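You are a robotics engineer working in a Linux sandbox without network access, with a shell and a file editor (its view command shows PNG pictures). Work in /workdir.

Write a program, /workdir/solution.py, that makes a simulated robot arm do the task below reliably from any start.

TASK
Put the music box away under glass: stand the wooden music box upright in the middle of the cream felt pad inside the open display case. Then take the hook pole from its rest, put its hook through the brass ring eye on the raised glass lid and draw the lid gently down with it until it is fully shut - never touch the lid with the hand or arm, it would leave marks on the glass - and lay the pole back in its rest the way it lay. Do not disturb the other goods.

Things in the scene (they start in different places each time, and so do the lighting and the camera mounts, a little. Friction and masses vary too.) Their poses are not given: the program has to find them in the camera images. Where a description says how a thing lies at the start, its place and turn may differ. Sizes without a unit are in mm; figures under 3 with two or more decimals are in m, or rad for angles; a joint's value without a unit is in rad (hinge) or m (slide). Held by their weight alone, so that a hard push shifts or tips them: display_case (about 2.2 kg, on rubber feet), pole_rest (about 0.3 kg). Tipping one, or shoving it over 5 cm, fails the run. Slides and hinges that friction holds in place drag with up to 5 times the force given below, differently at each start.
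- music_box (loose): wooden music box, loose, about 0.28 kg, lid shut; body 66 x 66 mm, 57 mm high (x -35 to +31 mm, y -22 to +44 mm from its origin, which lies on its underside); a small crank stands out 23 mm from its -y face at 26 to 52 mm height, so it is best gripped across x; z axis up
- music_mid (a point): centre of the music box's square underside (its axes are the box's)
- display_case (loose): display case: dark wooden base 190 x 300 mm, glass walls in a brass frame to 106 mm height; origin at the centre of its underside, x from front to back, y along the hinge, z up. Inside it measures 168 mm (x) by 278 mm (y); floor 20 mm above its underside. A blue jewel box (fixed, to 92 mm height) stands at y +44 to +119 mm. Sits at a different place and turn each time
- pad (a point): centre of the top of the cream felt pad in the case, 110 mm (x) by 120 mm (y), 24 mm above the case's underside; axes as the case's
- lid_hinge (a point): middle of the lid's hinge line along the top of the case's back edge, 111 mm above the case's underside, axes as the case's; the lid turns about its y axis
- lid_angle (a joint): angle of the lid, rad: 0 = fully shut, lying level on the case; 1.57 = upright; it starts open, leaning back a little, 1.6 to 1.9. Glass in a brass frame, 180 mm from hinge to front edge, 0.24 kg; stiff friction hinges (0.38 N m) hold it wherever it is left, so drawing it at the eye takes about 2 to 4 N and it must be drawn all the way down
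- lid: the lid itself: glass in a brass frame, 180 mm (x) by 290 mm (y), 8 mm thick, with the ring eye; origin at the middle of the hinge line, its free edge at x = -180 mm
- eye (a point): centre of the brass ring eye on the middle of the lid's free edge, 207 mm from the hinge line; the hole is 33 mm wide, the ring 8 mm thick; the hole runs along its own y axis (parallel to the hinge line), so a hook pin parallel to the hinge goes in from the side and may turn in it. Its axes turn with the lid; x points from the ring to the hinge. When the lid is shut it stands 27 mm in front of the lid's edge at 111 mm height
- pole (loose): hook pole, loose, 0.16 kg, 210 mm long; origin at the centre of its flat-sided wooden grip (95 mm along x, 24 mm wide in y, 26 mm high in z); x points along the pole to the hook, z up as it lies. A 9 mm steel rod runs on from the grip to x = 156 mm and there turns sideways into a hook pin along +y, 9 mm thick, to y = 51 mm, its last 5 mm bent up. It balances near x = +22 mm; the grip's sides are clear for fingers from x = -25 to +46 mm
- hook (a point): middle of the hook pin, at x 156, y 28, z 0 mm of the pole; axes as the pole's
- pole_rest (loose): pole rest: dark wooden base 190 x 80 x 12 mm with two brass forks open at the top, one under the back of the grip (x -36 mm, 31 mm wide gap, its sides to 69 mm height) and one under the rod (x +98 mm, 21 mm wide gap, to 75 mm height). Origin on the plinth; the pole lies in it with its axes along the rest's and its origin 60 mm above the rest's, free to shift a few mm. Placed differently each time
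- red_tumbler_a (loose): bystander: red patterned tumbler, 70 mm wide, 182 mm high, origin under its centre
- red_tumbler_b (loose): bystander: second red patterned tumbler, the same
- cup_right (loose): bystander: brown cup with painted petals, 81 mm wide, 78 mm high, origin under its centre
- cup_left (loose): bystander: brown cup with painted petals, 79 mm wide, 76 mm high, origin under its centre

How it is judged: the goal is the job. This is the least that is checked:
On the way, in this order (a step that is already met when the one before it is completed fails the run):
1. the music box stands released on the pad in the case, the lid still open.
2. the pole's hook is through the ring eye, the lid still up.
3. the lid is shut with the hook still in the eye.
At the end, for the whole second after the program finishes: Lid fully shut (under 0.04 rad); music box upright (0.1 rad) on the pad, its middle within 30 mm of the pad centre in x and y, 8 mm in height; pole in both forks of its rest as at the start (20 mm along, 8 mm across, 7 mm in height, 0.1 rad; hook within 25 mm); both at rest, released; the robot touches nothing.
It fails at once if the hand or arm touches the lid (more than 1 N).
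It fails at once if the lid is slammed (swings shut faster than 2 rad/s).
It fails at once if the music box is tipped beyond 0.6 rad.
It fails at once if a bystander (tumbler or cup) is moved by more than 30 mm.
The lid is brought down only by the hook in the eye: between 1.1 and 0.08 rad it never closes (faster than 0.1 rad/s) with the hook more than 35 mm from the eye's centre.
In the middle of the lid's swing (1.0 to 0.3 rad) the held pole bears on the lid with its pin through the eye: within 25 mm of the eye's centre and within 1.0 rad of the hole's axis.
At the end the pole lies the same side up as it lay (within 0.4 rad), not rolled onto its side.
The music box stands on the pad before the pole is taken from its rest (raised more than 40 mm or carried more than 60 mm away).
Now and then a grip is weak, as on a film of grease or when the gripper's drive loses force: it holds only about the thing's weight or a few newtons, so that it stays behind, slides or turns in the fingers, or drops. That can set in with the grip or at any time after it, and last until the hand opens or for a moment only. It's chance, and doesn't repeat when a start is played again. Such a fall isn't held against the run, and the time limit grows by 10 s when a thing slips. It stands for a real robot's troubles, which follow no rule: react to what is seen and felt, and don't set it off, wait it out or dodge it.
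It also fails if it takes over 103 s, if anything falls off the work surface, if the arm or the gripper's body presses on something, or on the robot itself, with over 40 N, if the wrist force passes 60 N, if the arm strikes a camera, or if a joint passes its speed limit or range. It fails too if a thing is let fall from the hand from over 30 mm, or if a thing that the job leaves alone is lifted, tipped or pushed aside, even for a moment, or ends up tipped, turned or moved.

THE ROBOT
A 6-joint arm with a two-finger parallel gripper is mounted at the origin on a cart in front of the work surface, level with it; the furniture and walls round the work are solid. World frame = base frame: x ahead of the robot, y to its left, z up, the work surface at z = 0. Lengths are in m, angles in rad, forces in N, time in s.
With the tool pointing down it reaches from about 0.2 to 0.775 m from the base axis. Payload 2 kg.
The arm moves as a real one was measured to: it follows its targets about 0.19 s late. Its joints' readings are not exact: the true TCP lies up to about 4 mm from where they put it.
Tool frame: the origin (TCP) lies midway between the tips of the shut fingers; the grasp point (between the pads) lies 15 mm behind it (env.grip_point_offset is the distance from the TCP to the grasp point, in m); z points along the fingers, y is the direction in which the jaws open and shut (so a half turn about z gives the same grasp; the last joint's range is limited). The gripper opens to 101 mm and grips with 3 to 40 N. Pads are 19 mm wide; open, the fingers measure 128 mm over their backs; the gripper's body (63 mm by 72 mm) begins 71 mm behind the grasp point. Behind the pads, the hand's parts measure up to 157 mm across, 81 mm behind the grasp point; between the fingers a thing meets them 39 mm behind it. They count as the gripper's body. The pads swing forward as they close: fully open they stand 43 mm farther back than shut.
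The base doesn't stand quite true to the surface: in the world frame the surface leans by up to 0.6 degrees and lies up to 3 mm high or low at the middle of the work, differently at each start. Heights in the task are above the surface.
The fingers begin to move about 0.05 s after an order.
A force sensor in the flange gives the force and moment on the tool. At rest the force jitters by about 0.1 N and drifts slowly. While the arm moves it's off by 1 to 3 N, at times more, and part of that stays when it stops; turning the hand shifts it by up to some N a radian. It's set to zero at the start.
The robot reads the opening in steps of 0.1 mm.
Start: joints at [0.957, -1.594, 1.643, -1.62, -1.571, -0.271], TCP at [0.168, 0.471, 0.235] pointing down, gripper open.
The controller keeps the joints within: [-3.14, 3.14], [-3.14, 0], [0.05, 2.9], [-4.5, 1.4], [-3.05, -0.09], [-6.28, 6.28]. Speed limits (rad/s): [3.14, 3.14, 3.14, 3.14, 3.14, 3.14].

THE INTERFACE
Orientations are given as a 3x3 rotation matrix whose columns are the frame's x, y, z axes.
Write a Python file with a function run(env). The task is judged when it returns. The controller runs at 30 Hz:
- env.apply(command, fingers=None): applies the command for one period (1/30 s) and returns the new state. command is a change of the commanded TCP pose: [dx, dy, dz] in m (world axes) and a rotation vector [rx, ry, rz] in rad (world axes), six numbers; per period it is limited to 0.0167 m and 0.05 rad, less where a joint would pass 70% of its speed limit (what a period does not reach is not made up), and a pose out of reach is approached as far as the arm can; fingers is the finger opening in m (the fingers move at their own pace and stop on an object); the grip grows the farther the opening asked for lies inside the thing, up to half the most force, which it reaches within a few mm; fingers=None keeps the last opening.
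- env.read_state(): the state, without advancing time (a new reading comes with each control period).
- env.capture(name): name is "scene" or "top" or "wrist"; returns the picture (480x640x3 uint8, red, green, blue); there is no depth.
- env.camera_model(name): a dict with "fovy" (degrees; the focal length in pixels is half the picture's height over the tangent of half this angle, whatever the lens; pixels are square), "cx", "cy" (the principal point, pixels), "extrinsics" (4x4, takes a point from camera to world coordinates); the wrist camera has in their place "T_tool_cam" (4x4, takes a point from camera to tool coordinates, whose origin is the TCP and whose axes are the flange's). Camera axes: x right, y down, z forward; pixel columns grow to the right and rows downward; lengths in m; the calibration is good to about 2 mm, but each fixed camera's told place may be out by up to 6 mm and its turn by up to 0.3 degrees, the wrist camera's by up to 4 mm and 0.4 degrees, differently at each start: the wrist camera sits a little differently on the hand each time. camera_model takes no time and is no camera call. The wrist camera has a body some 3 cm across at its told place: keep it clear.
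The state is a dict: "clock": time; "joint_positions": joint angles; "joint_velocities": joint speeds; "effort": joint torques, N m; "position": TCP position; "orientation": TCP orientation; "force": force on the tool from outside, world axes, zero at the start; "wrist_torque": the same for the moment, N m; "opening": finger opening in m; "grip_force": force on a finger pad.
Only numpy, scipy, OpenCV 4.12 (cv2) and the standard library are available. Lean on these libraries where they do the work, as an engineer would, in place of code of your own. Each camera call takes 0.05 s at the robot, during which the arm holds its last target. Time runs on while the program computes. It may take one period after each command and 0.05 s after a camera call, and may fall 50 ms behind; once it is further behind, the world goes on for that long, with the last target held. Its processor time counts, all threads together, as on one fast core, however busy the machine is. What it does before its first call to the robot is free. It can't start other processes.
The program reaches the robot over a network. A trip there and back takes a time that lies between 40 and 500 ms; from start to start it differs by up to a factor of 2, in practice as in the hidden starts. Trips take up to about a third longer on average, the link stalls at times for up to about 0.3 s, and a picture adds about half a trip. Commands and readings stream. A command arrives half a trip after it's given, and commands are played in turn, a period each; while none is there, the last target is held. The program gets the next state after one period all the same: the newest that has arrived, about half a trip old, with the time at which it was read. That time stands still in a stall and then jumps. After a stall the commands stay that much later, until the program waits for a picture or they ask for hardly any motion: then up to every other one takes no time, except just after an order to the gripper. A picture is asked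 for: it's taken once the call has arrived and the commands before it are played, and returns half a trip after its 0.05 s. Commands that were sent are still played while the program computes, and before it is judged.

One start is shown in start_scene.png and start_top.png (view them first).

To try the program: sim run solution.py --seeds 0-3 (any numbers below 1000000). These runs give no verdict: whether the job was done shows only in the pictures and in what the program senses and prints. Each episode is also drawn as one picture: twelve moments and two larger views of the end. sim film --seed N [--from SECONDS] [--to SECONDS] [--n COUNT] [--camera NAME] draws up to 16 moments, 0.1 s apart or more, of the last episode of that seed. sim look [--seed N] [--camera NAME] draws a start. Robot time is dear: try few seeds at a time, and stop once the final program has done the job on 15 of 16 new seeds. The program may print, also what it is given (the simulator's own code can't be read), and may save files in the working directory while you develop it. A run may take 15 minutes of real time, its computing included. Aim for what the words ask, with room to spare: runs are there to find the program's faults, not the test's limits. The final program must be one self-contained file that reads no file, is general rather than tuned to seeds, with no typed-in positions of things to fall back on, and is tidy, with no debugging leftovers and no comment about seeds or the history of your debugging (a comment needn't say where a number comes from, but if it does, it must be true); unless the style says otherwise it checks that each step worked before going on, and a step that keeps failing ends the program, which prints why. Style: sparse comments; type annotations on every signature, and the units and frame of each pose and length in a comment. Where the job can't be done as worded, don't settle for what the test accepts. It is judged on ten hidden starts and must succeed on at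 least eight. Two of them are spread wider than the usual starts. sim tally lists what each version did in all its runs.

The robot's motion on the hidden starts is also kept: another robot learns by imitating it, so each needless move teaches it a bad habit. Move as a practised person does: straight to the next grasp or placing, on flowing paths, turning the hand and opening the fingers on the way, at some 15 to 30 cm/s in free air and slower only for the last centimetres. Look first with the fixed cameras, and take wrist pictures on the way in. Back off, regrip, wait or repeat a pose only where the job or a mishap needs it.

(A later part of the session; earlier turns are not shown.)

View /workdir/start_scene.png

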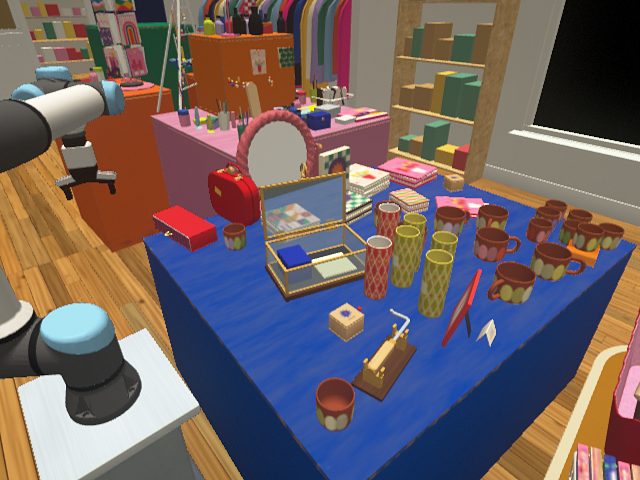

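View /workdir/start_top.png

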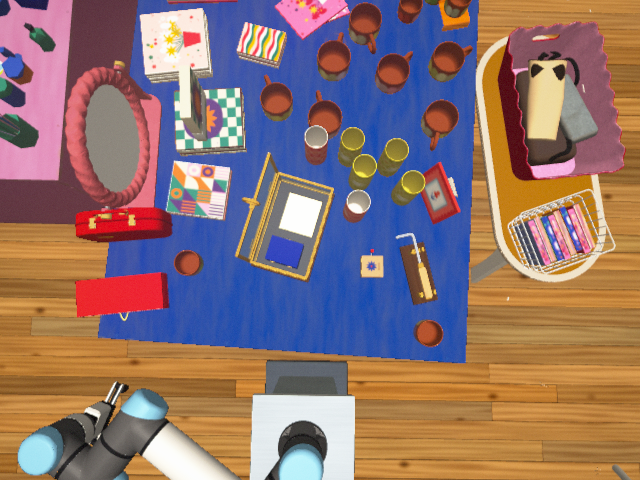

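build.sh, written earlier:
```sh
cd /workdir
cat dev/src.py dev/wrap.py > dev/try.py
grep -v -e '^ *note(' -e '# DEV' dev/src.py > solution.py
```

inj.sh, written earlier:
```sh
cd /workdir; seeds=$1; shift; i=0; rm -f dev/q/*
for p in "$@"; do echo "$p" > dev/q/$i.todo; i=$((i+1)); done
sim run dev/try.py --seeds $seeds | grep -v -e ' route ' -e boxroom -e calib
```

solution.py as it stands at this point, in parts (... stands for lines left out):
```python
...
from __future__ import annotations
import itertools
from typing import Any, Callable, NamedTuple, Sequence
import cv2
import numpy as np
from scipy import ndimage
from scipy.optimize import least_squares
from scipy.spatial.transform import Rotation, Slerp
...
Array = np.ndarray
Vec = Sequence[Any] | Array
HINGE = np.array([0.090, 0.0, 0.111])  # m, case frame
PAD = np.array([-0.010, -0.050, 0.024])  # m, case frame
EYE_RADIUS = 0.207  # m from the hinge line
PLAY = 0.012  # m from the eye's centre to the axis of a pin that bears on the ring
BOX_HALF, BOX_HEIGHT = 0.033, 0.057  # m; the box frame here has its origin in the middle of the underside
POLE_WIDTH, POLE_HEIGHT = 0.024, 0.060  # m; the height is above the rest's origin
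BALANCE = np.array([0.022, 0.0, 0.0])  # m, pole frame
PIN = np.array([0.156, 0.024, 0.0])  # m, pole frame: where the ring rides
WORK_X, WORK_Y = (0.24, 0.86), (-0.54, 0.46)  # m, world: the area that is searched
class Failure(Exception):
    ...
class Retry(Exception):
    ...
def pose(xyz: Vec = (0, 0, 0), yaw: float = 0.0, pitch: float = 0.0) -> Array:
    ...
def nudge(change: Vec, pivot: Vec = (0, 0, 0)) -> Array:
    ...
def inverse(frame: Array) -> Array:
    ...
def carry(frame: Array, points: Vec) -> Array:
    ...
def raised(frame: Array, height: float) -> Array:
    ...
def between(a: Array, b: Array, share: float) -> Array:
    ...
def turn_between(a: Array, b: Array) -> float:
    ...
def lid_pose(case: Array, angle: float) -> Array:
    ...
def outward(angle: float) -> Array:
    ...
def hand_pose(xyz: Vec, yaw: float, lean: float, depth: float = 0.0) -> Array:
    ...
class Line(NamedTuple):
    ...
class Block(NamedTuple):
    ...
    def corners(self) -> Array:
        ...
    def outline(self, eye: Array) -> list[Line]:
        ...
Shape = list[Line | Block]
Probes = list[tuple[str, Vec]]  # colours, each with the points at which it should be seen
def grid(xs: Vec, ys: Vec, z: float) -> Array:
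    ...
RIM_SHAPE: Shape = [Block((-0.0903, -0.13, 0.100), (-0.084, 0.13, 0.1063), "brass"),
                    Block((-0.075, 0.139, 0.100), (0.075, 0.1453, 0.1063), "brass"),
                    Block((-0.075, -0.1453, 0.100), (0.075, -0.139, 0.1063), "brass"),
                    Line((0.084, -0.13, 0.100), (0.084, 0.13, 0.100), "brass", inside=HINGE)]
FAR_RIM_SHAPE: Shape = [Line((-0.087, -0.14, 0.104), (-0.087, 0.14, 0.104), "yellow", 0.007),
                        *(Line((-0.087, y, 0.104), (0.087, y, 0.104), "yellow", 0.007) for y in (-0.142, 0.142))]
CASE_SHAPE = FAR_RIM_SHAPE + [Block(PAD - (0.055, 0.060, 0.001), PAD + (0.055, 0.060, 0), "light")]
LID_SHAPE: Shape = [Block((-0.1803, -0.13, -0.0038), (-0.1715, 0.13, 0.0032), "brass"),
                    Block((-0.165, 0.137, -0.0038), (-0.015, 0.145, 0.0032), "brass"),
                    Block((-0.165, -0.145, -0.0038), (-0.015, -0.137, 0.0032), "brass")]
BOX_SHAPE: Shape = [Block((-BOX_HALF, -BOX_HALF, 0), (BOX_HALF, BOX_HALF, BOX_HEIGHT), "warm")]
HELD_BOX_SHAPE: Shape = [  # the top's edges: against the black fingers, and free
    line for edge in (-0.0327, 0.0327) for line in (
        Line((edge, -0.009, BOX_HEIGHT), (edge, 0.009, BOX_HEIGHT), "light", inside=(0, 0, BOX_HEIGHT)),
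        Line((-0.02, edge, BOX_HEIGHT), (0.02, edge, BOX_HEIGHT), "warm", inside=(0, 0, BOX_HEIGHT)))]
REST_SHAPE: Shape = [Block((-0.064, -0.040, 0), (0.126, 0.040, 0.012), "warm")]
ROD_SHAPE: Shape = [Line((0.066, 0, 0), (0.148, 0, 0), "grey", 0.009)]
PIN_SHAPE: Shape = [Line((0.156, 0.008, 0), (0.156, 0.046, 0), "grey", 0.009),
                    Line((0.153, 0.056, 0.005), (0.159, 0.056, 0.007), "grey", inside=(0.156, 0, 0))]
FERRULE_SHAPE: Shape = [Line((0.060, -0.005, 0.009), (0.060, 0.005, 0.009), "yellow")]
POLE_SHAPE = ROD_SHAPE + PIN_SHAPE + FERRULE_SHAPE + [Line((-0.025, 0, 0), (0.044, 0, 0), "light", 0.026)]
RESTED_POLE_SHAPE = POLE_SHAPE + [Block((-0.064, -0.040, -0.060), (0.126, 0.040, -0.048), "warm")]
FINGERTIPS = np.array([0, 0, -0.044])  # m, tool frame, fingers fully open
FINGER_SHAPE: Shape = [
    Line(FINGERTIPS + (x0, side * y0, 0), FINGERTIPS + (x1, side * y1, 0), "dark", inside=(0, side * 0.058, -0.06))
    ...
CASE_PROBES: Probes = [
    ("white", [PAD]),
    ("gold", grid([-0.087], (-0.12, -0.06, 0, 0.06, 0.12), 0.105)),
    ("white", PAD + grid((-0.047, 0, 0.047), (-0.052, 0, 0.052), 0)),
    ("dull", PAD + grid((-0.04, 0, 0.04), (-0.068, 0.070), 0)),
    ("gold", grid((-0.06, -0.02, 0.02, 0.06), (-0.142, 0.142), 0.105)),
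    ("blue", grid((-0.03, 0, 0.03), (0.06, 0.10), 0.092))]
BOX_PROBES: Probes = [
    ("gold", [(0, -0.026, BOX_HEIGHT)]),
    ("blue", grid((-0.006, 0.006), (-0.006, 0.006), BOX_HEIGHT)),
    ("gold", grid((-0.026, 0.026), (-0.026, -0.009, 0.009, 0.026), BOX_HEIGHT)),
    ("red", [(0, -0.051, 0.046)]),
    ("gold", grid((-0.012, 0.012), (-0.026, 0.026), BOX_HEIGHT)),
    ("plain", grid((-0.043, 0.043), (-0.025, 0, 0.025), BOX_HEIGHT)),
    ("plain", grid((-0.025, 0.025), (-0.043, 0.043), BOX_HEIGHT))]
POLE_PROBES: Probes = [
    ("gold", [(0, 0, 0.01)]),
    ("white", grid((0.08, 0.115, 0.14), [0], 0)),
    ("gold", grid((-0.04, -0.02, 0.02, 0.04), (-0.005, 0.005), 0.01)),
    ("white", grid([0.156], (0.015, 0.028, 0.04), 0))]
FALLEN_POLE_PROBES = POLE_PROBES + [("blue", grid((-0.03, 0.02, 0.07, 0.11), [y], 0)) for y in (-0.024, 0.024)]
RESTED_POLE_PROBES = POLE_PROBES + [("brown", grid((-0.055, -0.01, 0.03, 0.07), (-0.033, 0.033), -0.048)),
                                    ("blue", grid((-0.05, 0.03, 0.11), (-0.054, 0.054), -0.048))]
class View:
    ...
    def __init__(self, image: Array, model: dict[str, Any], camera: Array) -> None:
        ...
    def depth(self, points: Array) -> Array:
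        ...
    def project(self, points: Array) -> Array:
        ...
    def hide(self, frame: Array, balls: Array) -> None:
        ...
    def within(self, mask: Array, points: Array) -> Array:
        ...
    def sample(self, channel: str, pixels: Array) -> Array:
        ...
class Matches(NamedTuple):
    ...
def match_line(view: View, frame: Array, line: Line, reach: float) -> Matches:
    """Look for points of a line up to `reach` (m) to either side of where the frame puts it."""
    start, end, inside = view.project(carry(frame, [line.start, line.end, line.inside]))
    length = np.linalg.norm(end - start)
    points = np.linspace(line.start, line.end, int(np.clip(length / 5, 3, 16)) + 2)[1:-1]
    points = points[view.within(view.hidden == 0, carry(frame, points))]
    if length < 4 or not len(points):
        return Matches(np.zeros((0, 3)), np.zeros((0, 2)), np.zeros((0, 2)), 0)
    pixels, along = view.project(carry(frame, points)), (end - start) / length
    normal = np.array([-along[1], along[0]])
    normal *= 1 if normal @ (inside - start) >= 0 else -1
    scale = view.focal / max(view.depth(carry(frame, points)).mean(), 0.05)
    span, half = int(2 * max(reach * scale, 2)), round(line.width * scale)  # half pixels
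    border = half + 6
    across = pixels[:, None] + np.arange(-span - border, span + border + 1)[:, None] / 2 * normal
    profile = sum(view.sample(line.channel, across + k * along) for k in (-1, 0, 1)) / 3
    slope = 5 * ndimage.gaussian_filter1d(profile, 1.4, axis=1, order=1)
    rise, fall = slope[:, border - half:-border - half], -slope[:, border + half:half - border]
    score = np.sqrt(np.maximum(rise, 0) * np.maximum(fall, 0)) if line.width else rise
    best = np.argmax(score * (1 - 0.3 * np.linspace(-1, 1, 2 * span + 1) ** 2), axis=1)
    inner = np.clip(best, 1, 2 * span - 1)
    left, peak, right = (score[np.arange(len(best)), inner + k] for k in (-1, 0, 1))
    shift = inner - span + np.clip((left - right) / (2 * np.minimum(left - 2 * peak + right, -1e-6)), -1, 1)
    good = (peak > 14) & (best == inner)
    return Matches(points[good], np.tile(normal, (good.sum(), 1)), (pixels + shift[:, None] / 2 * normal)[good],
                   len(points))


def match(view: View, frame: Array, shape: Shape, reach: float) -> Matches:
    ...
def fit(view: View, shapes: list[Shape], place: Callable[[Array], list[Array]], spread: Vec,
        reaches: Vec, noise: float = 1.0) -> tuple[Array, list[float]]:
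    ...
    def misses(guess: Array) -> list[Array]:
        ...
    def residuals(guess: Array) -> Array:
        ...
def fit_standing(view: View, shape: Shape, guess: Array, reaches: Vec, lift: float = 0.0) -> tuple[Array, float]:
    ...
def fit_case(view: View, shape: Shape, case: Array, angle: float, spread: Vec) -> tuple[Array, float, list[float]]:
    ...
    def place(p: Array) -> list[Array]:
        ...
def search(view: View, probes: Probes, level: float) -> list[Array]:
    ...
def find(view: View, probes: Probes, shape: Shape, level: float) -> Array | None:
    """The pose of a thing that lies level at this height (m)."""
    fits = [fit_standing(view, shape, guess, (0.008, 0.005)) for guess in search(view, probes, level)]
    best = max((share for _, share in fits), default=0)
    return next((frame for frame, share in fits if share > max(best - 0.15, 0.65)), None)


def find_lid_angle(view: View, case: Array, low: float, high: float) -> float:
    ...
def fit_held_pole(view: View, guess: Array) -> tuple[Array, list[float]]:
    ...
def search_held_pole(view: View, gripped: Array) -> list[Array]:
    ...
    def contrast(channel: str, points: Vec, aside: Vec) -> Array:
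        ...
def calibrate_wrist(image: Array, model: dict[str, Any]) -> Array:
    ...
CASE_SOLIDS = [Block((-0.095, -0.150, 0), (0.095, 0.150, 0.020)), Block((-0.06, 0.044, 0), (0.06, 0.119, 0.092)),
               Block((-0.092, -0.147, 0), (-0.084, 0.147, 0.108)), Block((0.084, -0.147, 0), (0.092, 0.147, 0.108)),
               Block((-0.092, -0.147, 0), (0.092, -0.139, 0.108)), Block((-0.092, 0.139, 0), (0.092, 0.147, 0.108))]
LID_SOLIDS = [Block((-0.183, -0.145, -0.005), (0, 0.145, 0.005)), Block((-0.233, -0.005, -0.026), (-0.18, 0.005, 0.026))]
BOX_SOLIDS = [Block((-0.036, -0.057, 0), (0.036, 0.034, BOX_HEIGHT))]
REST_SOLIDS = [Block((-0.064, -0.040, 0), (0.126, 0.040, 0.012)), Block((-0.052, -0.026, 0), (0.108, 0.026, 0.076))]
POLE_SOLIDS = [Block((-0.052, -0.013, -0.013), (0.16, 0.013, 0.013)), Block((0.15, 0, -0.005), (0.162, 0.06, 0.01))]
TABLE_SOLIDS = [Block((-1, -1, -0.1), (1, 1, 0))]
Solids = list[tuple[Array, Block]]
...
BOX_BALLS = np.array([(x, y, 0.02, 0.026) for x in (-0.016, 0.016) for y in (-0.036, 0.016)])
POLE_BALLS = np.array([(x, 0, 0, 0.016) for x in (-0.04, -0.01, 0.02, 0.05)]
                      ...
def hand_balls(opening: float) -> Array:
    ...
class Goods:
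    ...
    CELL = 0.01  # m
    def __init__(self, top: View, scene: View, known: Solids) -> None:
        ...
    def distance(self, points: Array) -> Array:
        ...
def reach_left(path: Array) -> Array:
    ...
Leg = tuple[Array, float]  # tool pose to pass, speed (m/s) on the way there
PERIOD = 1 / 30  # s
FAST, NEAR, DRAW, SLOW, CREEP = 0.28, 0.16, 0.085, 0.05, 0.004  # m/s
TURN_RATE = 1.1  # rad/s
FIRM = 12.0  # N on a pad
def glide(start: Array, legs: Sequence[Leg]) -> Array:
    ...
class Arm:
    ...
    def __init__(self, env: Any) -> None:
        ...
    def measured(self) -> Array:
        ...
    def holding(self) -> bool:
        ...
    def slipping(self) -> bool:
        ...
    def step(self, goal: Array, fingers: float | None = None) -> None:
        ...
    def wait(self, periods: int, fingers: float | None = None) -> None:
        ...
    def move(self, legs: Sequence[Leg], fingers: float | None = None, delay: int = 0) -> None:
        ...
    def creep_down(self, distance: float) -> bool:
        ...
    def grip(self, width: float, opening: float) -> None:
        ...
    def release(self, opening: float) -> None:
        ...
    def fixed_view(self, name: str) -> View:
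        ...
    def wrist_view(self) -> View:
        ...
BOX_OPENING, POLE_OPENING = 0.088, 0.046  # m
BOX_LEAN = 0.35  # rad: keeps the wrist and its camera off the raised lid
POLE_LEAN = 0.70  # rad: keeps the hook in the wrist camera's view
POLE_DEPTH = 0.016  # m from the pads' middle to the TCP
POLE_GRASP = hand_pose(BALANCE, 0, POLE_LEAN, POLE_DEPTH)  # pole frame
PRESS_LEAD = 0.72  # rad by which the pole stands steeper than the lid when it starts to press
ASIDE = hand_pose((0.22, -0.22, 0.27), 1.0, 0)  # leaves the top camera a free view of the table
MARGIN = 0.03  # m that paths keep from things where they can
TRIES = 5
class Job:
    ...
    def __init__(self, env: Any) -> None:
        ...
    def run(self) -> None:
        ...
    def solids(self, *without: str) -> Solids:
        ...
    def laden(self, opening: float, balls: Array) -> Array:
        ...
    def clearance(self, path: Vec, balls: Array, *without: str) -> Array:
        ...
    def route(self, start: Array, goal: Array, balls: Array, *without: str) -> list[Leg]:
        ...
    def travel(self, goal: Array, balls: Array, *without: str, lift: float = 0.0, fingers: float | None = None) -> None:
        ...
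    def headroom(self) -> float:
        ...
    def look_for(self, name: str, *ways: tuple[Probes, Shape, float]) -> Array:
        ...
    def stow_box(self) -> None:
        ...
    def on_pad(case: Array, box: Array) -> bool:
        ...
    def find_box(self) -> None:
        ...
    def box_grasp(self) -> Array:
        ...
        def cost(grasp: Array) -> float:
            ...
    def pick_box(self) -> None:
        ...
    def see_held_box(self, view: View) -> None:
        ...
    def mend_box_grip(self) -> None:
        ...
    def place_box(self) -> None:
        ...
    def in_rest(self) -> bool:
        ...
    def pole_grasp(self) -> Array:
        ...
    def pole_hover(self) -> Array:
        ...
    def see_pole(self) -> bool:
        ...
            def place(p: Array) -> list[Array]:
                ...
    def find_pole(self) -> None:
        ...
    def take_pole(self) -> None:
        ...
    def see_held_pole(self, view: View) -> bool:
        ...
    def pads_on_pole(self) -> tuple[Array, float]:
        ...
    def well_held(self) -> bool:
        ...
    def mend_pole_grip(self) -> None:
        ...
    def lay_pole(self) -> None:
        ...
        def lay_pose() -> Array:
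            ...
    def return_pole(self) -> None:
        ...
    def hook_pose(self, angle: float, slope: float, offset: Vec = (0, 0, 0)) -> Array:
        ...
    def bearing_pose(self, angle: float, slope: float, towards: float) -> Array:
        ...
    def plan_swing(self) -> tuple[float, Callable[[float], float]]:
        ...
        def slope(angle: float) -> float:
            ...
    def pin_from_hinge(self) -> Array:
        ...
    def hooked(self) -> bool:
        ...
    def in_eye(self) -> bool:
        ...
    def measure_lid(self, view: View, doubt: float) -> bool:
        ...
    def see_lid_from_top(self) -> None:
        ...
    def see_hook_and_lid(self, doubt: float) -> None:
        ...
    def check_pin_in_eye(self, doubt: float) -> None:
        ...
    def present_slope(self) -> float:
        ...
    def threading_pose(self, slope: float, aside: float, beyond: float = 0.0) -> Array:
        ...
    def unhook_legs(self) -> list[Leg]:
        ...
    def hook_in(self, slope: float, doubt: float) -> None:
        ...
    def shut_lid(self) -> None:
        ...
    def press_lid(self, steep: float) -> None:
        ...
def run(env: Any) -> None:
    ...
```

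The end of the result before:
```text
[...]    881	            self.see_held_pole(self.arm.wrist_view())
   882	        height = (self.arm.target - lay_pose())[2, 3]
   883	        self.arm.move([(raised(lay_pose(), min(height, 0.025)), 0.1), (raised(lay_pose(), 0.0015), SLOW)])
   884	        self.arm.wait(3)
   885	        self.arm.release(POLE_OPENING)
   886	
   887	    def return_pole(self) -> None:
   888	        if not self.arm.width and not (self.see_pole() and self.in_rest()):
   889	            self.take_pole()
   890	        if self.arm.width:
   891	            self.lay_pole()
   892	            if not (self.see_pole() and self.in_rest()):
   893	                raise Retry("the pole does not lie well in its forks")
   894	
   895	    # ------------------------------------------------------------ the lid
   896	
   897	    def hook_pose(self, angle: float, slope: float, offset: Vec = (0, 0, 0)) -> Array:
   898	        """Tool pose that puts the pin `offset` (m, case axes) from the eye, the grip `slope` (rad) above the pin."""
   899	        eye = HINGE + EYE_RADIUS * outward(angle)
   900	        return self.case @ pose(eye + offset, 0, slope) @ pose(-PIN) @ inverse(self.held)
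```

```bash
cd /workdir && cat -n dev/src.py | sed -n 900,1100p; cat dev/wrap.py; cat dev/t4.py; cat dev/show.py; cat dev/inj.sh; ls dev/q; ls data | wc -l; sim tally
```

```text
   900	        return self.case @ pose(eye + offset, 0, slope) @ pose(-PIN) @ inverse(self.held)
   901	
   902	    def bearing_pose(self, angle: float, slope: float, towards: float) -> Array:
   903	        """The same with the pin against the ring, on the side that lies `towards` (rad) above the case's front."""
   904	        return self.hook_pose(angle, slope, PLAY * outward(towards))
   905	
   906	    def plan_swing(self) -> tuple[float, Callable[[float], float]]:
   907	        """The lid angle at which pulling turns into pressing, and the pole's slope for each angle before that.
   908	
   909	        Pulling from as low as the goods allow keeps the load along the pole and holds the case down.
   910	        """
   911	        def slope(angle: float) -> float:
   912	            lowest = np.arcsin((floor - HINGE[2] - EYE_RADIUS * np.sin(angle)) / 0.208)
   913	            return max(np.interp(angle, (1.5, 1.95), (-0.42, -0.26)), lowest)
   914	
   915	        for switch in np.arange(0.85, 0.4, -0.06):
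   916	            if reach_left(self.hook_pose(switch, switch + PRESS_LEAD)[None])[0] > 0.022:
   917	                break
   918	        for floor in np.arange(0.15, 0.3, 0.015):  # m: the least height of the pole's tail
   919	            path = [self.bearing_pose(a, slope(a), slope(a)) for a in np.linspace(max(self.angle, switch), switch, 12)]
   920	            if self.clearance(path, self.laden(POLE_WIDTH, POLE_BALLS), "lid", "pole", "box").min() > 0.02:
   921	                break
   922	        note('swing', switch, floor)
   923	        return float(switch), slope
   924	
   925	    def pin_from_hinge(self) -> Array:
   926	        """Where the held pole's pin is (m from the middle of the hinge, case axes)."""
   927	        return carry(inverse(self.case) @ self.arm.target @ self.held, PIN) - HINGE
   928	
   929	    def hooked(self) -> bool:
   930	        """Whether the pin is, at least in part, on the eye's arc."""
   931	        x, y, z = self.pin_from_hinge()
   932	        return bool(abs(np.hypot(x, z) - EYE_RADIUS) < 0.04 and abs(y) < 0.045 and z > -0.04)
   933	
   934	    def in_eye(self) -> bool:
   935	        return bool(np.linalg.norm(self.pin_from_hinge() - EYE_RADIUS * outward(self.angle)) < 0.022)
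   936	
   937	    def measure_lid(self, view: View, doubt: float) -> bool:
   938	        """Measure the lid's angle, and the pose of the case to within `doubt` (m)."""
   939	        view.hide(self.arm.measured() @ self.held, POLE_BALLS)
   940	        for guess in (self.angle, find_lid_angle(view, self.case, 0, 2.0)):
   941	            case, angle, shares = fit_case(view, RIM_SHAPE, self.case, guess, (doubt, doubt, 2 * doubt))
   942	            note('lid', guess, angle, case, self.case, shares, carry(inverse(lid_pose(case, angle)) @ self.arm.target @ self.held, PIN) + (EYE_RADIUS, 0, 0))
   943	            if shares[1] > 0.5:
   944	                self.case, self.angle = case, angle
   945	                return True
   946	        return False
   947	
   948	    def see_lid_from_top(self) -> None:
   949	        top = self.arm.fixed_view("top")
   950	        case, _ = fit_standing(top, FAR_RIM_SHAPE, inverse(self.top_error) @ self.case, (0.012, 0.005))
   951	        guess = find_lid_angle(top, case, self.angle - 0.2, self.angle + 0.3)
   952	        _, angle, shares = fit_case(top, FAR_RIM_SHAPE, case, guess, (0.002, 0, 0))
   953	        note('toplid', self.angle, angle, shares)
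   954	        if min(shares) > 0.6:
   955	            self.angle = angle
   956	
   957	    def see_hook_and_lid(self, doubt: float) -> None:
   958	        view = self.arm.wrist_view()
   959	        if not self.see_held_pole(view):
   960	            raise Retry("the pole is not to be seen in the hand")
   961	        if not self.measure_lid(view, doubt) and self.present_slope() < 0.3:  # a steep pole has the lid out of view
   962	            raise Retry("the lid is not to be seen")
   963	
   964	    def check_pin_in_eye(self, doubt: float) -> None:
   965	        self.see_hook_and_lid(doubt)
   966	        if not self.in_eye():
   967	            raise Retry("the hook is not in the eye")
   968	
   969	    def present_slope(self) -> float:
   970	        axis = (inverse(self.case) @ self.arm.target @ self.held)[:3, 0]
   971	        return float(np.arctan2(-axis[2], axis[0]))
   972	
   973	    def threading_pose(self, slope: float, aside: float, beyond: float = 0.0) -> Array:
   974	        """Tool pose with the pin `aside` the eye and `beyond` it (m), a little low to clear its upturned tip."""
   975	        offset = beyond * outward(max(self.angle, 1.0)) - (0, aside, 0) - 0.002 * outward(slope + np.pi / 2)
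   976	        return self.hook_pose(self.angle, slope, offset)
   977	
   978	    def unhook_legs(self) -> list[Leg]:
   979	        slope = self.present_slope()
   980	        return [(self.threading_pose(slope, max(-self.pin_from_hinge()[1], 0)), SLOW),
   981	                (self.threading_pose(slope, 0.05), DRAW), (self.threading_pose(slope, 0.055, 0.03), NEAR)]
   982	
   983	    def hook_in(self, slope: float, doubt: float) -> None:
   984	        height = (self.arm.target @ self.held - self.pole)[2, 3]
   985	        start = self.unhook_legs() if self.hooked() else [(raised(self.arm.target, max(0.045 - height, 0)), 0.12)]
   986	        beside = self.threading_pose(slope, 0.065, 0.015)
   987	        self.arm.move(start + self.route(start[-1][0], beside, self.laden(POLE_WIDTH, POLE_BALLS), "pole"))
   988	        self.see_hook_and_lid(doubt)
   989	        if not self.well_held():
   990	            raise Retry("the pole has shifted in the hand")
   991	        self.arm.move([(self.threading_pose(slope, aside), DRAW) for aside in (0.048, 0)])
   992	        self.check_pin_in_eye(doubt)
   993	
   994	    def shut_lid(self) -> None:
   995	        while not (self.arm.width and self.well_held()):
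   996	            if self.arm.width:
   997	                self.lay_pole()
   998	            self.take_pole()
   999	            if 0.4 < self.angle < 1.5:
  1000	                self.see_lid_from_top()
  1001	        switch, pull_slope = self.plan_swing()
  1002	        steep = switch + PRESS_LEAD
  1003	        pulling = self.angle > switch + 0.06 and not (self.in_eye() and self.present_slope() > 0.3)
  1004	        if not self.in_eye():
  1005	            self.hook_in(pull_slope(self.angle) if pulling else steep, 0.003 if pulling else 0.0005)
  1006	        if pulling:
  1007	            angles = np.linspace(self.angle, switch, 15)
  1008	            legs = [(self.bearing_pose(a, pull_slope(a), pull_slope(a)), DRAW) for a in angles]
  1009	            self.angle = switch
  1010	            self.arm.move(legs)
  1011	            self.check_pin_in_eye(0.003)
  1012	            if self.angle > switch + 0.1 or not self.well_held():
  1013	                raise Retry("the lid did not follow the hook")
  1014	        self.press_lid(steep)
  1015	
  1016	    def press_lid(self, steep: float) -> None:
  1017	        """Swing the pole over to the slope `steep` (rad), its pin sliding round the ring, and bring the lid down."""
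  1018	        slope, angle = self.present_slope(), self.angle
  1019	        towards = slope if slope < angle else slope - np.pi
  1020	        legs = [(self.bearing_pose(angle - 0.015 * k, slope + k * (steep - slope), towards + k * (steep - np.pi - towards)), 0.2)
  1021	                for k in np.linspace(0, 1, 16)]
  1022	        legs += [(self.bearing_pose(a, steep, steep - np.pi), DRAW) for a in np.linspace(angle - 0.02, 0.05, 12) if a < angle]
  1023	        self.angle = 0.0
  1024	        self.arm.move(legs + [(self.bearing_pose(0.01, steep, steep - np.pi), 0.03)])
  1025	        if not self.arm.creep_down(0.010):
  1026	            raise Retry("the lid was not felt to meet the case")
  1027	        pressed = self.arm.target
  1028	        self.arm.move([(self.hook_pose(0, steep), SLOW)])
  1029	        seen = self.see_held_pole(self.arm.wrist_view())
  1030	        gap = carry(inverse(self.case) @ pressed @ self.held, PIN)[2] - (HINGE[2] - PLAY)
  1031	        note('gap', gap)
  1032	        if not seen or gap > 0.005:
  1033	            raise Retry("the lid stopped short of the case")
  1034	
  1035	
  1036	def run(env: Any) -> None:
  1037	    try:
  1038	        Job(env).run()
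  1039	        print("done: the music box is on the pad, the lid is shut and the pole lies in its rest")
  1040	    except Failure as reason:
  1041	        print(f"stopped: {reason}")


import pickle as _pk, time as _tm, traceback as _tb
np.set_printoptions(suppress=True, precision=4, linewidth=200)
_E = [None]
def note(*a):
    f = lambda x: np.r_[x[:3, 3], np.arctan2(x[1,0],x[0,0])].round(4) if isinstance(x, np.ndarray) and x.shape == (4, 4) else (np.round(np.array(x,float), 4) if not isinstance(x, str) else x)
    print('%.1f' % _E[0].read_state()['clock'], *map(f, a))
class _Log:
    def __init__(s, e): s.e = e; s.log = []; s.views = []; s.grip_point_offset = e.grip_point_offset
    def apply(s, c, fingers=None):
        fingers = s.inject(fingers)
        r = s.e.apply(c, fingers); s.log.append(dict(r, cmd=c, f=fingers)); return r
    plan = None; t0 = None; want = None; done = False; on = False
    def inject(s, f):
        if f is not None: s.want = f
        if not s.plan or s.done: return f
        what, delay, depth, dur = s.plan
        st = s.e.read_state(); closed = s.want is not None and abs(s.want - (0.052 if what == 'box' else 0.010)) < 1e-6
        if s.t0 is None and closed and st['grip_force'] > 12: s.t0 = st['clock']
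        if s.t0 is None or st['clock'] < s.t0 + delay: return f
        if not closed or st['clock'] > s.t0 + delay + dur:
            s.done = True; print('inject over', st['clock'], st['grip_force'], st['opening']); return s.want
        if not s.on: s.on = True; print('inject', s.plan, st['clock'])
        return (0.0660 if what == 'box' else 0.0240) - depth
    def read_state(s): return s.e.read_state()
    def camera_model(s, n): return s.e.camera_model(n)
    def capture(s, n):
        im = s.e.capture(n); s.views.append(dict(n=n, im=im, m=s.e.camera_model(n), s=s.e.read_state(), k=len(s.log))); return im
_run = run
def run(env):
    e = _Log(env); _E[0] = e
    import glob, os
    for p in sorted(glob.glob('/workdir/dev/q/*.todo')):
        try: os.rename(p, p + '_'); e.plan = eval(open(p + '_').read()); break
        except OSError: pass
    try: _run(e)
    except Exception: print(_tb.format_exc())
    name = '/workdir/data/r_%d.pkl' % (_tm.time_ns() // 1000000 % 10**8)
    print(name)
    _pk.dump((e.views, e.log), open(name, 'wb'))
import pickle,sys,glob,numpy as np,importlib,cv2,time
S=importlib.import_module('try');S.note=lambda*a:0;globals().update({k:v for k,v in vars(S).items() if k[0]!='_'})
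from draw import *
np.set_printoptions(suppress=True,precision=3,linewidth=200)
T=[];H=[]
for f in sorted(glob.glob('/workdir/data/p_*.pkl')):
    d=pickle.load(open(f,'rb'));T.append((d['top'],d['top_m'],d['wrist'],d['wrist_m']))
for f in sorted(glob.glob('/workdir/data/r_15*.pkl')):
    V,log=pickle.load(open(f,'rb'))
    if f>'/workdir/data/r_158':T.append((V[1]['im'],V[1]['m'],V[0]['im'],V[0]['m']))
    H.append((f[-12:-4],V))
I=[];P=[]
for k,(im,m,wi,wm) in enumerate(T):
    w=View(im,m,m['extrinsics']);w.image=im;o=[];it=[]
    for p,sh,l in ((CASE_PROBES,CASE_SHAPE,0),(BOX_PROBES,BOX_SHAPE,0),(RESTED_POLE_PROBES,RESTED_POLE_SHAPE,.06),(FALLEN_POLE_PROBES,POLE_SHAPE,.013)):
        o.append([round(fit_standing(w,sh,g,(.008,.005))[1],2).item() for g in search(w,p,l)]);it.append((find(w,p,sh,l),sh))
    c,a,sh=fit_case(w,CASE_SHAPE,it[0][0],find_lid_angle(w,it[0][0],1.45,2.05),(.01,0,0));it.append((lid_pose(c,a),LID_SHAPE))
    cal=fit(View(wi,wm,wm['T_tool_cam']),[FINGER_SHAPE],lambda p:[nudge(p,FINGERTIPS)],(0.003, 0.003, 0.003, 0.002, 0.002, 0.005), (0.006, 0.003, 0.001))
    P.append(np.r_[cal[0][:3],cal[1],a,sh[1]])
    if any(not x or x[0]<.85 or max(x[1:]+[0])>.7 for x in o[:3]) or it[3][0] is not None: print(k,o)
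    I.append(draw(S,w,it)[130:370,150:470])
P=np.array(P);print(P.min(0),P.max(0),P.mean(0));sheet(I,8,'/workdir/pics/z.png')
for n,V in H:
    cam=calibrate_wrist(V[0]['im'],V[0]['m']);o=[]
    for v in V:
        if v['n']=='wrist' and .02<v['s']['opening']<.026:
            w=View(v['im'],v['m'],cam);w.hide(np.eye(4),hand_balls(.024));e=inverse(POLE_GRASP);p,sh=fit_held_pole(w,e)
            d=(carry(inverse(e)@p,[PIN,BALANCE])-[PIN,BALANCE])[:,::2]*1000
            o.append('%s%s'%(d.ravel().round().astype(int),'' if min(sh)>.5 else np.round(sh,1)))
    print(n,*o[:6])
import pickle,sys,numpy as np,cv2
from draw import sheet
np.set_printoptions(suppress=True,precision=3,linewidth=200)
V,log=pickle.load(open('/workdir/data/r_%s.pkl'%sys.argv[1],'rb'))
I=[]
for v in V[3:]:
    im=v['im'].copy();cv2.putText(im,'%.1f'%v['s']['clock'],(5,470),0,1,(255,255,255),2);I.append(im)
sheet(I,4 if len(I)>9 else 3,'/workdir/pics/z.png')
R0=log[0]['orientation'];n=next(i for i,s in enumerate(log) if s['grip_force']>1)
A=np.vstack([s['orientation']-R0 for s in log[:n]]+[np.eye(3)*.3]);f=np.concatenate([s['force'] for s in log[:n]]+[np.zeros(3)]);b=np.linalg.lstsq(A,f,rcond=None)[0]
if len(sys.argv)>2:
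  for s in log[::int(sys.argv[4])]:
    if float(sys.argv[2])<s['clock']<float(sys.argv[3]):
        F=s['force']-(s['orientation']-R0)@b
        print('%.2f'%s['clock'],s['position'],'F',F.round(1),'Ft',(s['orientation'].T@F).round(1),'o %.1f g %.1f'%(s['opening']*1e3,s['grip_force']))
cd /workdir; seeds=$1; shift; i=0; rm -f dev/q/*
for p in "$@"; do echo "$p" > dev/q/$i.todo; i=$((i+1)); done
sim run dev/try.py --seeds $seeds | grep -v -e ' route ' -e boxroom -e calib
87
version 1, dev/probe.py: 2 runs, on seeds 0-1; peak wrist force 0 N, highest fall 0 mm, largest shift of a thing to be left alone 0 mm
version 2, dev/probe.py: 54 runs, on seeds 2-15,200-239; peak wrist force 0 N, highest fall 0 mm, largest shift of a thing to be left alone 0 mm
version 3, dev/survey.py: 1 runs, on seeds 1; peak wrist force 1 N, highest fall 0 mm, largest shift of a thing to be left alone 0 mm
version 4, dev/try.py: 2 runs, on seeds 0-1; peak wrist force 58 N, highest fall 0 mm, largest shift of a thing to be left alone 0 mm
version 5, dev/try.py: 4 runs, on seeds 0-3; peak wrist force 30 N, highest fall 0 mm, largest shift of a thing to be left alone 0 mm
version 6, dev/try.py: 4 runs, on seeds 3-6; peak wrist force 14 N, highest fall 1 mm, largest shift of a thing to be left alone 3 mm
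version 7, dev/try.py: 4 runs, on seeds 7-10; peak wrist force 46 N, highest fall 0 mm, largest shift of a thing to be left alone 4 mm
version 8, dev/try.py: 4 runs, on seeds 11-14; peak wrist force 13 N, highest fall 91 mm, largest shift of a thing to be left alone 2 mm
version 9, dev/try.py: 12 runs, on seeds 100-111; peak wrist force 51 N, highest fall 1 mm, largest shift of a thing to be left alone 0 mm
The program as it stands hasn't run.
```

```bash
cd /workdir/dev && python3 t4.py 2>&1 | tail -32; python3 show.py 15851873; cat draw.py
```

View /workdir/pics/z.png

```text
40 [[1.0, 0.52, 0.31, 0.28], [1.0, 0.0, 0.18, 0.18], [1.0, 0.11, 0.0, 0.15], [0.67, 0.17, 0.33, 0.25]]
41 [[1.0, 0.47, 0.34, 0.28], [1.0, 0.27, 0.27, 1.0], [1.0, 0.13, 0.0, 0.23], [0.17, 0.58, 0.0, 0.33]]
47 [[1.0, 0.47, 0.27, 0.2], [1.0, 0.42, 0.14, 0.25], [1.0, 0.09, 0.15, 0.09], [0.33, 0.42, 0.67, 0.17]]
48 [[1.0, 0.38, 0.31, 0.41], [1.0, 0.19, 0.25, 0.18], [1.0, 0.17, 0.16, 0.3], [0.67, 0.55, 0.58, 0.25]]
52 [[1.0, 0.42, 0.47, 0.3], [1.0, 0.0, 0.14, 0.23], [1.0, 0.15, 0.33, 0.11], [0.75, 0.18, 0.0, 0.0]]
53 [[1.0, 0.42, 0.83, 0.31], [1.0, 0.31, 0.5, 0.0], [1.0, 0.17, 0.11, 0.2], [0.5, 0.42, 0.17, 0.5]]
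62 [[1.0, 0.42, 0.25, 0.11], [1.0, 0.14, 0.14, 0.12], [1.0, 0.11, 0.13, 0.09], [0.67, 0.5, 0.17, 0.08]]
[-0.003 -0.003 -0.003  1.     1.601  0.955] [0.004 0.004 0.004 1.    1.901 1.   ] [0.    0.    0.    1.    1.756 0.991]
15032373 [0 1 0 0] [0 1 0 0] [0 1 0 0] [0 2 0 0] [0 2 0 0] [0 2 0 0]
15034896 [0 1 0 0] [0 1 0 0] [0 1 0 0] [0 1 0 0] [0 1 0 0] [0 1 0 0]
15036146 [0 0 0 0] [0 0 0 0] [0 0 0 0] [1 1 1 0] [1 1 1 0] [1 1 1 0]
15049964 [0 1 0 0] [0 0 0 0] [0 1 0 0] [1 1 1 0] [1 1 1 0] [1 1 1 0]
15194845 [0 1 0 0] [0 0 0 0] [0 1 0 0] [1 1 1 0] [0 3 0 0]
15196179 [0 0 0 0] [0 0 0 0] [0 1 0 0] [0 2 0 0] [0 3 0 0]
15199830 [-1  0 -1  0] [-1  0 -1  0] [-1  0 -1  0] [0 1 0 0] [-1  4  0  0]
15202806 [0 0 0 0] [0 0 0 0] [ 2 -1  2  0] [ 2 -1  3  0] [2 1 2 0]
15688568
15704431 [0 1 0 0] [0 1 0 0] [0 1 0 0] [0 2 0 0] [0 2 0 0] [0 3 0 0]
15704697 [0 1 0 0] [0 1 0 0] [0 0 0 0] [0 0 0 0] [1 0 1 0] [1 0 1 0]
15713667 [0 1 0 0] [0 0 0 0] [0 0 0 0] [0 1 0 0] [0 3 0 0]
15803110 [0 2 0 0][0.7 0.3 1. ] [0 1 0 0] [0 0 0 0] [0 2 0 0] [0 2 0 0]
15803952 [0 0 0 0] [0 0 0 0] [0 1 0 0] [0 1 0 0] [0 2 0 0]
15804981 [0 1 0 0] [0 1 0 0] [0 1 0 0] [0 1 0 0] [0 3 0 0]
15810702 [0 1 0 0] [0 1 0 0] [ 0 -1  0  0] [0 0 0 0] [0 1 0 0]
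15848326 [0 1 0 0] [0 1 0 0] [0 1 0 0] [0 1 0 0] [0 2 0 0]
15851873 [0 0 0 0][0.6 0.  1. ] [-5 -6 -5  0][0.8 0.2 1. ] [-5 -6 -5  0] [-4 -4 -4 -1] [-5 -4 -4  0]
15852260 [0 1 0 0] [0 1 0 0] [0 1 0 0] [0 2 0 0] [0 4 0 0]
15857430 [0 0 0 0] [0 0 0 0] [0 1 0 0] [0 2 0 0] [0 4 0 0]
15883249
15893850 [-1  1 -1  0] [ 0  0 -1  0] [-1  1 -1  0] [0 1 0 0] [-1  3 -1  0]
15898584 [0 2 0 0] [0 2 0 0] [0 1 0 0] [0 0 0 0] [0 2 0 0]
15926538 [-1  2 -1  0][0.4 0.8 1. ] [-1  2 -1  0][0.4 0.8 1. ] [-2 14 -2  0] [-1  1 -1  0][0.4 0.8 1. ] [-1  1 -1  0][0.4 0.8 1. ] [-1  1 -1  0]
import numpy as np,cv2
def draw(S,view,items,k=1):
    im=cv2.resize(view.image,None,fx=k,fy=k,interpolation=cv2.INTER_CUBIC)
    for frame,shape in items:
        if frame is None: continue
        eye=S.carry(np.linalg.inv(frame),view.camera[:3,3])
        for it in shape:
            for l in (it.outline(eye) if isinstance(it,S.Block) else [it]):
                a,b=((view.project(S.carry(frame,[l.start,l.end]))+.5)*k-.5).clip(-3000,6000)*16
                cv2.line(im,tuple(a.astype(int)),tuple(b.astype(int)),(255,0,255),1,cv2.LINE_AA,4)
    return im
def sheet(I,n,path):
    I=list(I)
    while len(I)%n: I.append(I[0]*0)
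    cv2.imwrite(path,np.vstack([np.hstack(I[i:i+n]) for i in range(0,len(I),n)])[...,::-1])
```

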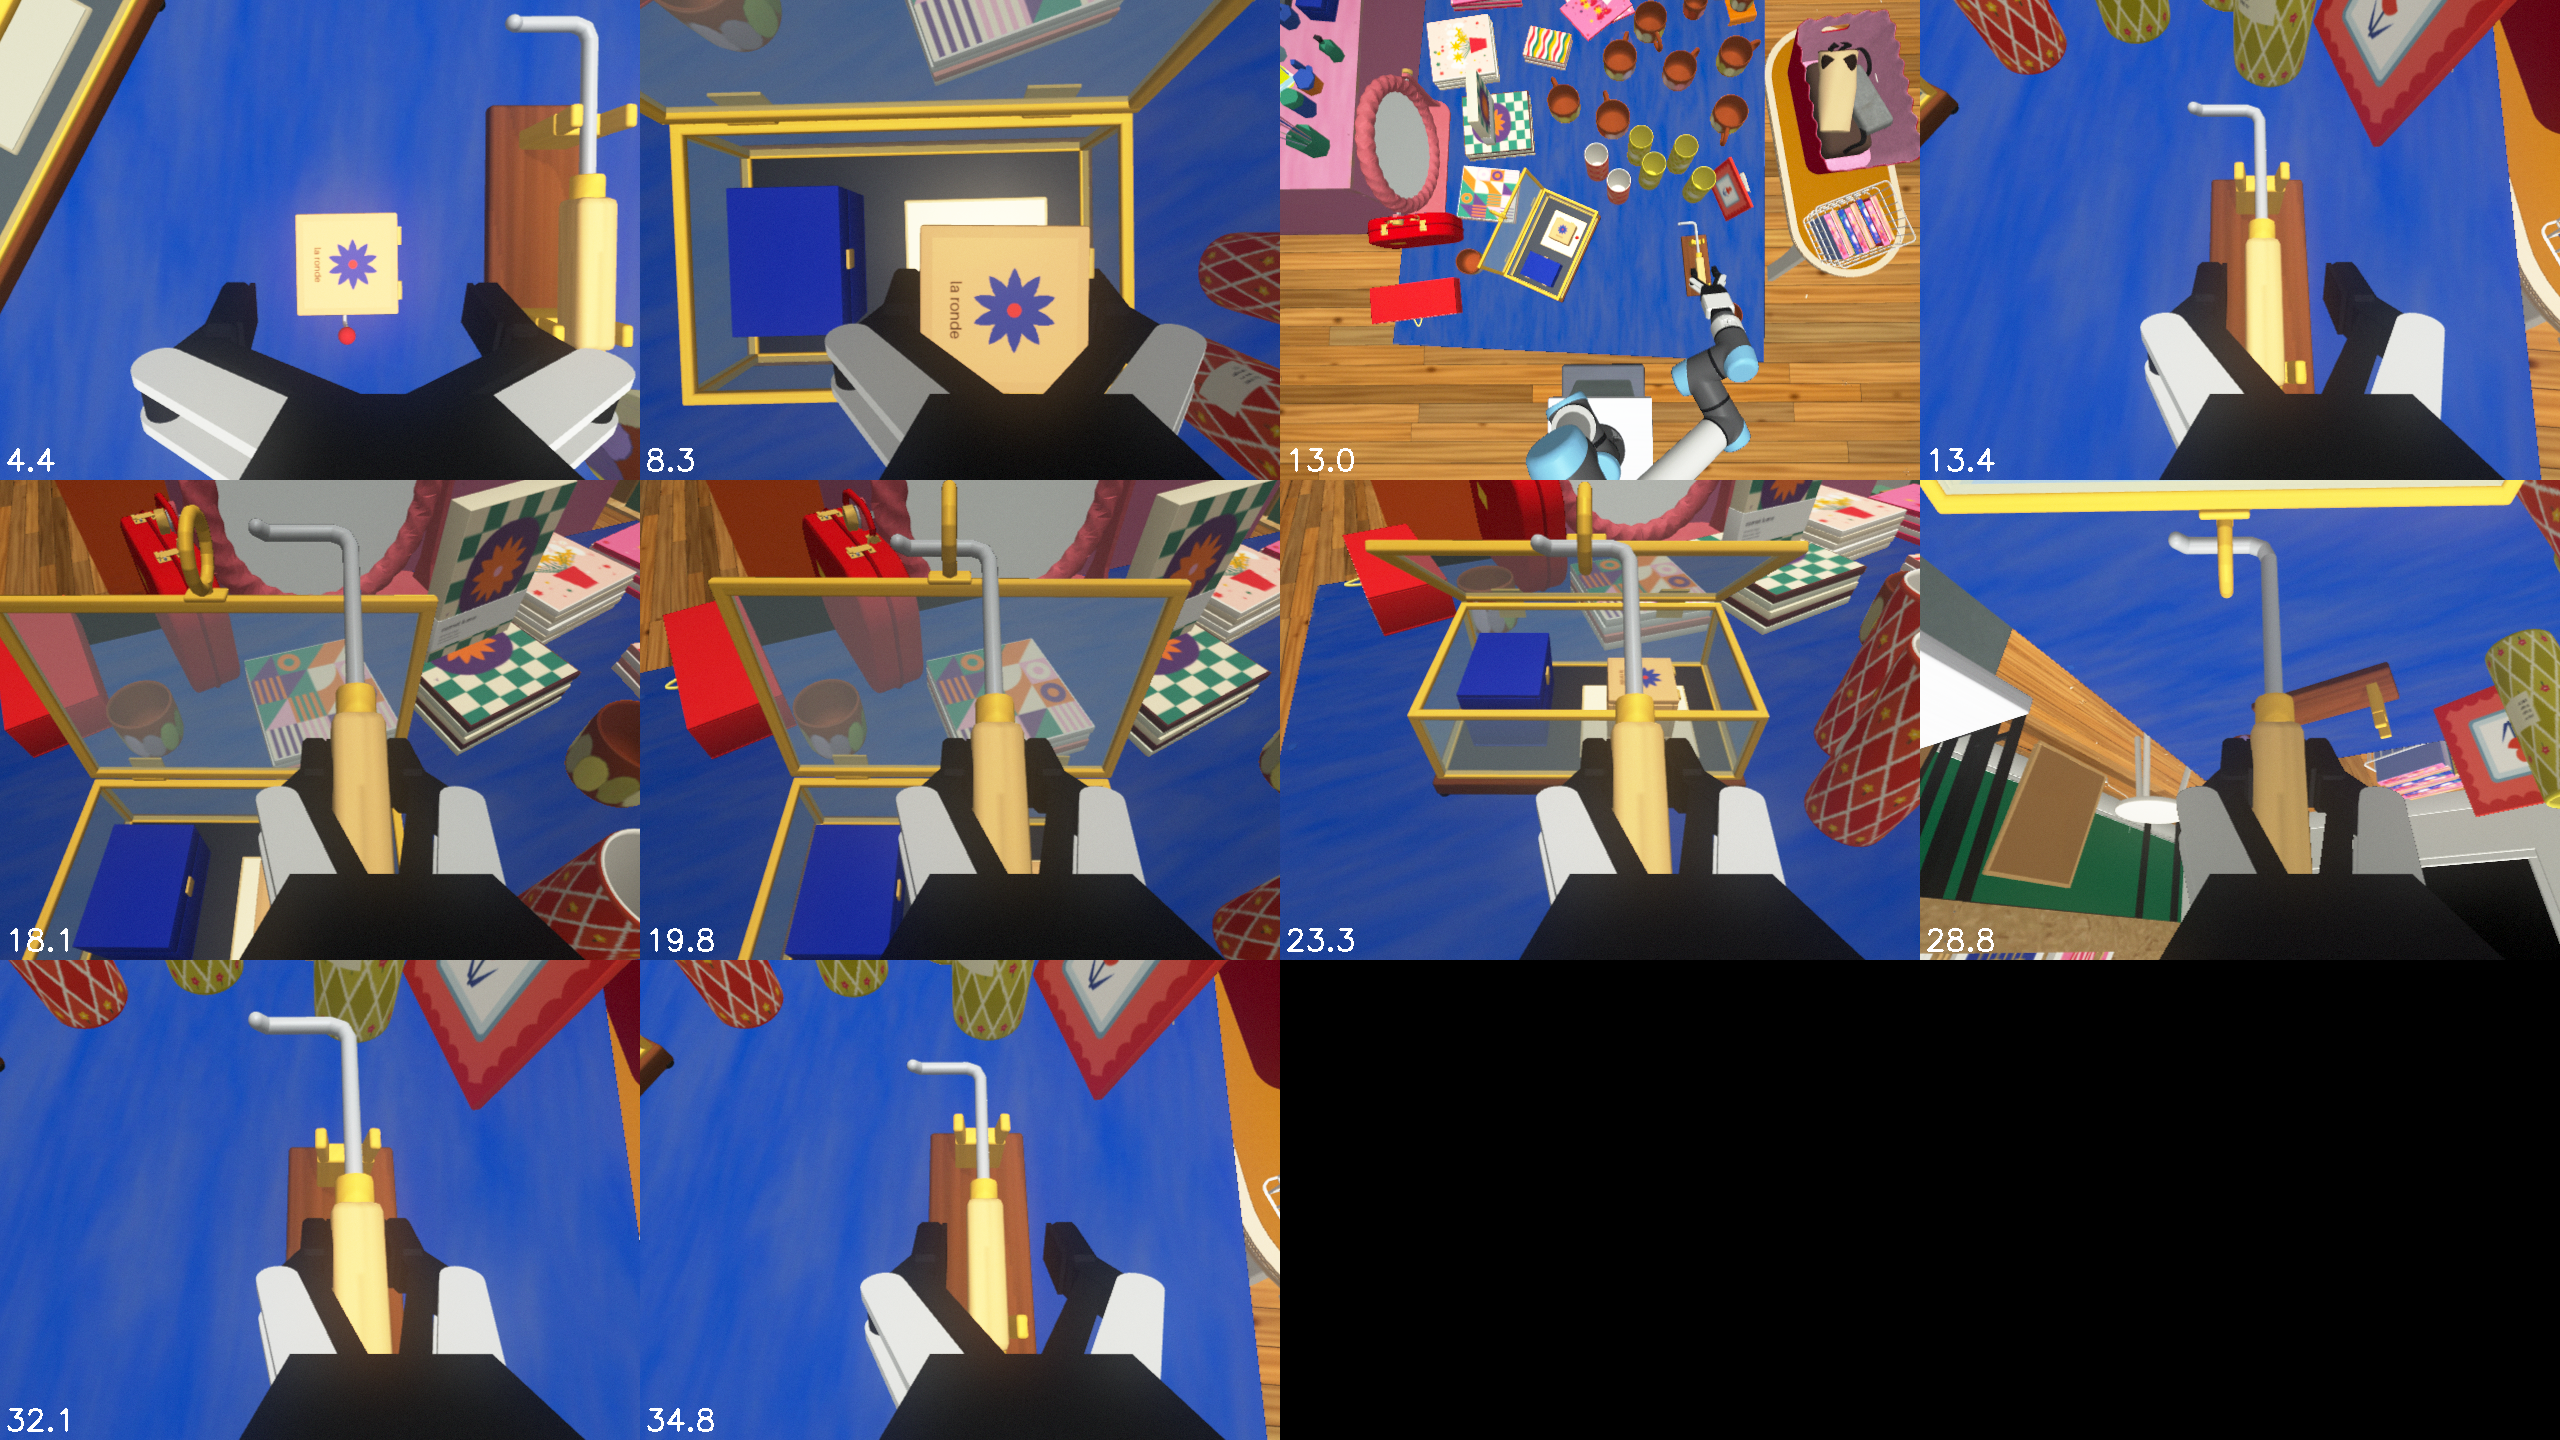

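```bash
cd /workdir && python3 - <<'E'
import re
s=open('dev/src.py').read()
s=s.replace('''    score = np.sqrt(np.maximum(rise, 0) * np.maximum(fall, 0)) if line.width else rise
''','''    score = np.sqrt(np.maximum(rise * fall, 0)) if line.width else rise
    if line.width and line.channel != "grey":  # only steel may be darker than what lies behind it
        score *= rise > 0
''')
s=s.replace("share > max(best - 0.15, 0.65)","share > max(best - 0.15, 0.78)")
open('dev/src.py','w').write(s)
E
sh dev/build.sh; cd dev; python3 t4.py 2>&1 | tail -45
```

```text
0 [[1.0, 0.53, 0.45, 0.33], [1.0, 0.27, 0.14, 0.31], [1.0, 0.14, 0.13, 0.29], [0.17, 0.92, 0.0, 0.25]]
3 [[1.0, 0.38, 0.34, 0.34], [1.0, 0.44, 0.31, 0.14], [1.0, 0.22, 0.29, 0.28], [0.67, 0.17, 0.67, 0.83]]
14 [[1.0, 0.44, 0.3, 0.74], [1.0, 0.36, 0.12, 0.18], [1.0, 0.26, 0.17, 0.14], [0.58, 0.58, 0.17, 0.17]]
25 [[1.0, 0.53, 0.42, 0.19], [1.0, 0.0, 0.23, 0.23], [1.0, 0.15, 0.15, 0.24], [0.42, 0.83, 0.08, 0.45]]
32 [[1.0, 0.33, 0.44, 0.22], [1.0, 0.56, 0.74, 0.14], [1.0, 0.18, 0.13, 0.22], [0.73, 0.33, 0.73, 0.55]]
36 [[1.0, 0.36, 0.38, 0.3], [1.0, 0.32, 0.09, 0.0], [1.0, 0.23, 0.02, 0.11], [0.0, 0.42, 0.25, 0.82]]
41 [[1.0, 0.47, 0.34, 0.28], [1.0, 0.27, 0.27, 1.0], [1.0, 0.13, 0.11, 0.25], [0.17, 0.58, 0.0, 0.33]]
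42 [[1.0, 0.42, 0.61, 0.64], [1.0, 0.26, 0.24, 0.3], [1.0, 0.15, 0.13, 0.11], [0.27, 0.82, 0.55, 0.27]]
48 [[1.0, 0.38, 0.31, 0.41], [1.0, 0.19, 0.25, 0.18], [1.0, 0.21, 0.16, 0.3], [0.67, 0.45, 0.92, 0.25]]
49 [[1.0, 0.6, 0.35, 0.25], [1.0, 0.0, 0.0, 0.14], [1.0, 0.24, 0.11, 0.0], [0.5, 0.33, 0.83, 0.25]]
53 [[1.0, 0.42, 0.83, 0.31], [1.0, 0.31, 0.5, 0.0], [1.0, 0.19, 0.11, 0.2], [0.58, 0.42, 0.25, 0.58]]
65 [[1.0, 0.45, 0.42, 0.41], [1.0, 0.0, 0.14, 0.5], [1.0, 0.2, 0.0, 0.24], [0.18, 0.5, 0.82, 0.42]]
[-0.003 -0.003 -0.003  1.     1.601  0.955] [0.004 0.004 0.004 1.    1.901 1.   ] [0.    0.    0.    1.    1.756 0.991]
15032373 [0 1 0 0] [0 1 0 0] [0 1 0 0] [0 2 0 0] [0 2 0 0] [0 2 0 0]
15034896 [0 1 0 0] [0 1 0 0] [0 1 0 0] [0 1 0 0] [0 1 0 0] [0 1 0 0]
15036146 [0 0 0 0] [0 0 0 0] [0 0 0 0] [1 1 1 0] [1 1 1 0] [1 1 1 0]
15049964 [0 1 0 0] [0 0 0 0] [0 1 0 0] [1 1 1 0] [1 1 1 0] [1 1 1 0]
15194845 [0 1 0 0] [0 0 0 0] [0 1 0 0] [1 1 1 0] [0 3 0 0]
15196179 [0 0 0 0] [0 0 0 0] [0 1 0 0] [0 2 0 0] [0 3 0 0]
15199830 [-1  0 -1  0] [-1  0 -1  0] [-1  0 -1  0] [0 1 0 0] [-1  4  0  0]
15202806 [0 0 0 0] [0 0 0 0] [ 2 -1  2  0] [ 2 -1  3  0] [2 1 2 0]
15688568
15704431 [0 1 0 0] [0 1 0 0] [0 1 0 0] [0 2 0 0] [0 2 0 0] [0 3 0 0]
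15704697 [0 1 0 0] [0 1 0 0] [0 0 0 0] [0 0 0 0] [1 0 1 0] [1 0 1 0]
15713667 [0 1 0 0] [0 0 0 0] [0 0 0 0] [0 1 0 0] [0 3 0 0]
15803110 [ 0 -1  0  0] [0 1 0 0] [0 0 0 0] [0 2 0 0] [0 2 0 0]
15803952 [0 0 0 0] [0 0 0 0] [0 1 0 0] [0 1 0 0] [0 2 0 0]
15804981 [0 1 0 0] [0 1 0 0] [0 1 0 0] [0 1 0 0] [0 3 0 0]
15810702 [0 1 0 0] [0 1 0 0] [ 0 -1  0  0] [0 0 0 0] [0 1 0 0]
15848326 [0 1 0 0] [0 1 0 0] [0 1 0 0] [0 1 0 0] [0 2 0 0]
15851873 [0 0 0 0][0.9 0.1 1. ] [-5 -6 -5  0][0.9 0.2 1. ] [-5 -6 -5  0] [-4 -4 -4 -1] [-5 -4 -4  0]
15852260 [0 1 0 0] [0 1 0 0] [0 1 0 0] [0 2 0 0] [0 4 0 0]
15857430 [0 0 0 0] [0 0 0 0] [0 1 0 0] [0 2 0 0] [0 4 0 0]
15883249
15893850 [-1  1 -1  0] [ 0  0 -1  0] [-1  1 -1  0] [0 1 0 0] [-1  3 -1  0]
15898584 [0 2 0 0] [0 2 0 0] [0 1 0 0] [0 0 0 0] [0 2 0 0]
15926538 [-1  0 -1  0] [-1  0 -1  0] [-2 14 -2  0] [-1 -1 -1  0] [-1 -1 -1  0] [-1  1 -1  0]
```

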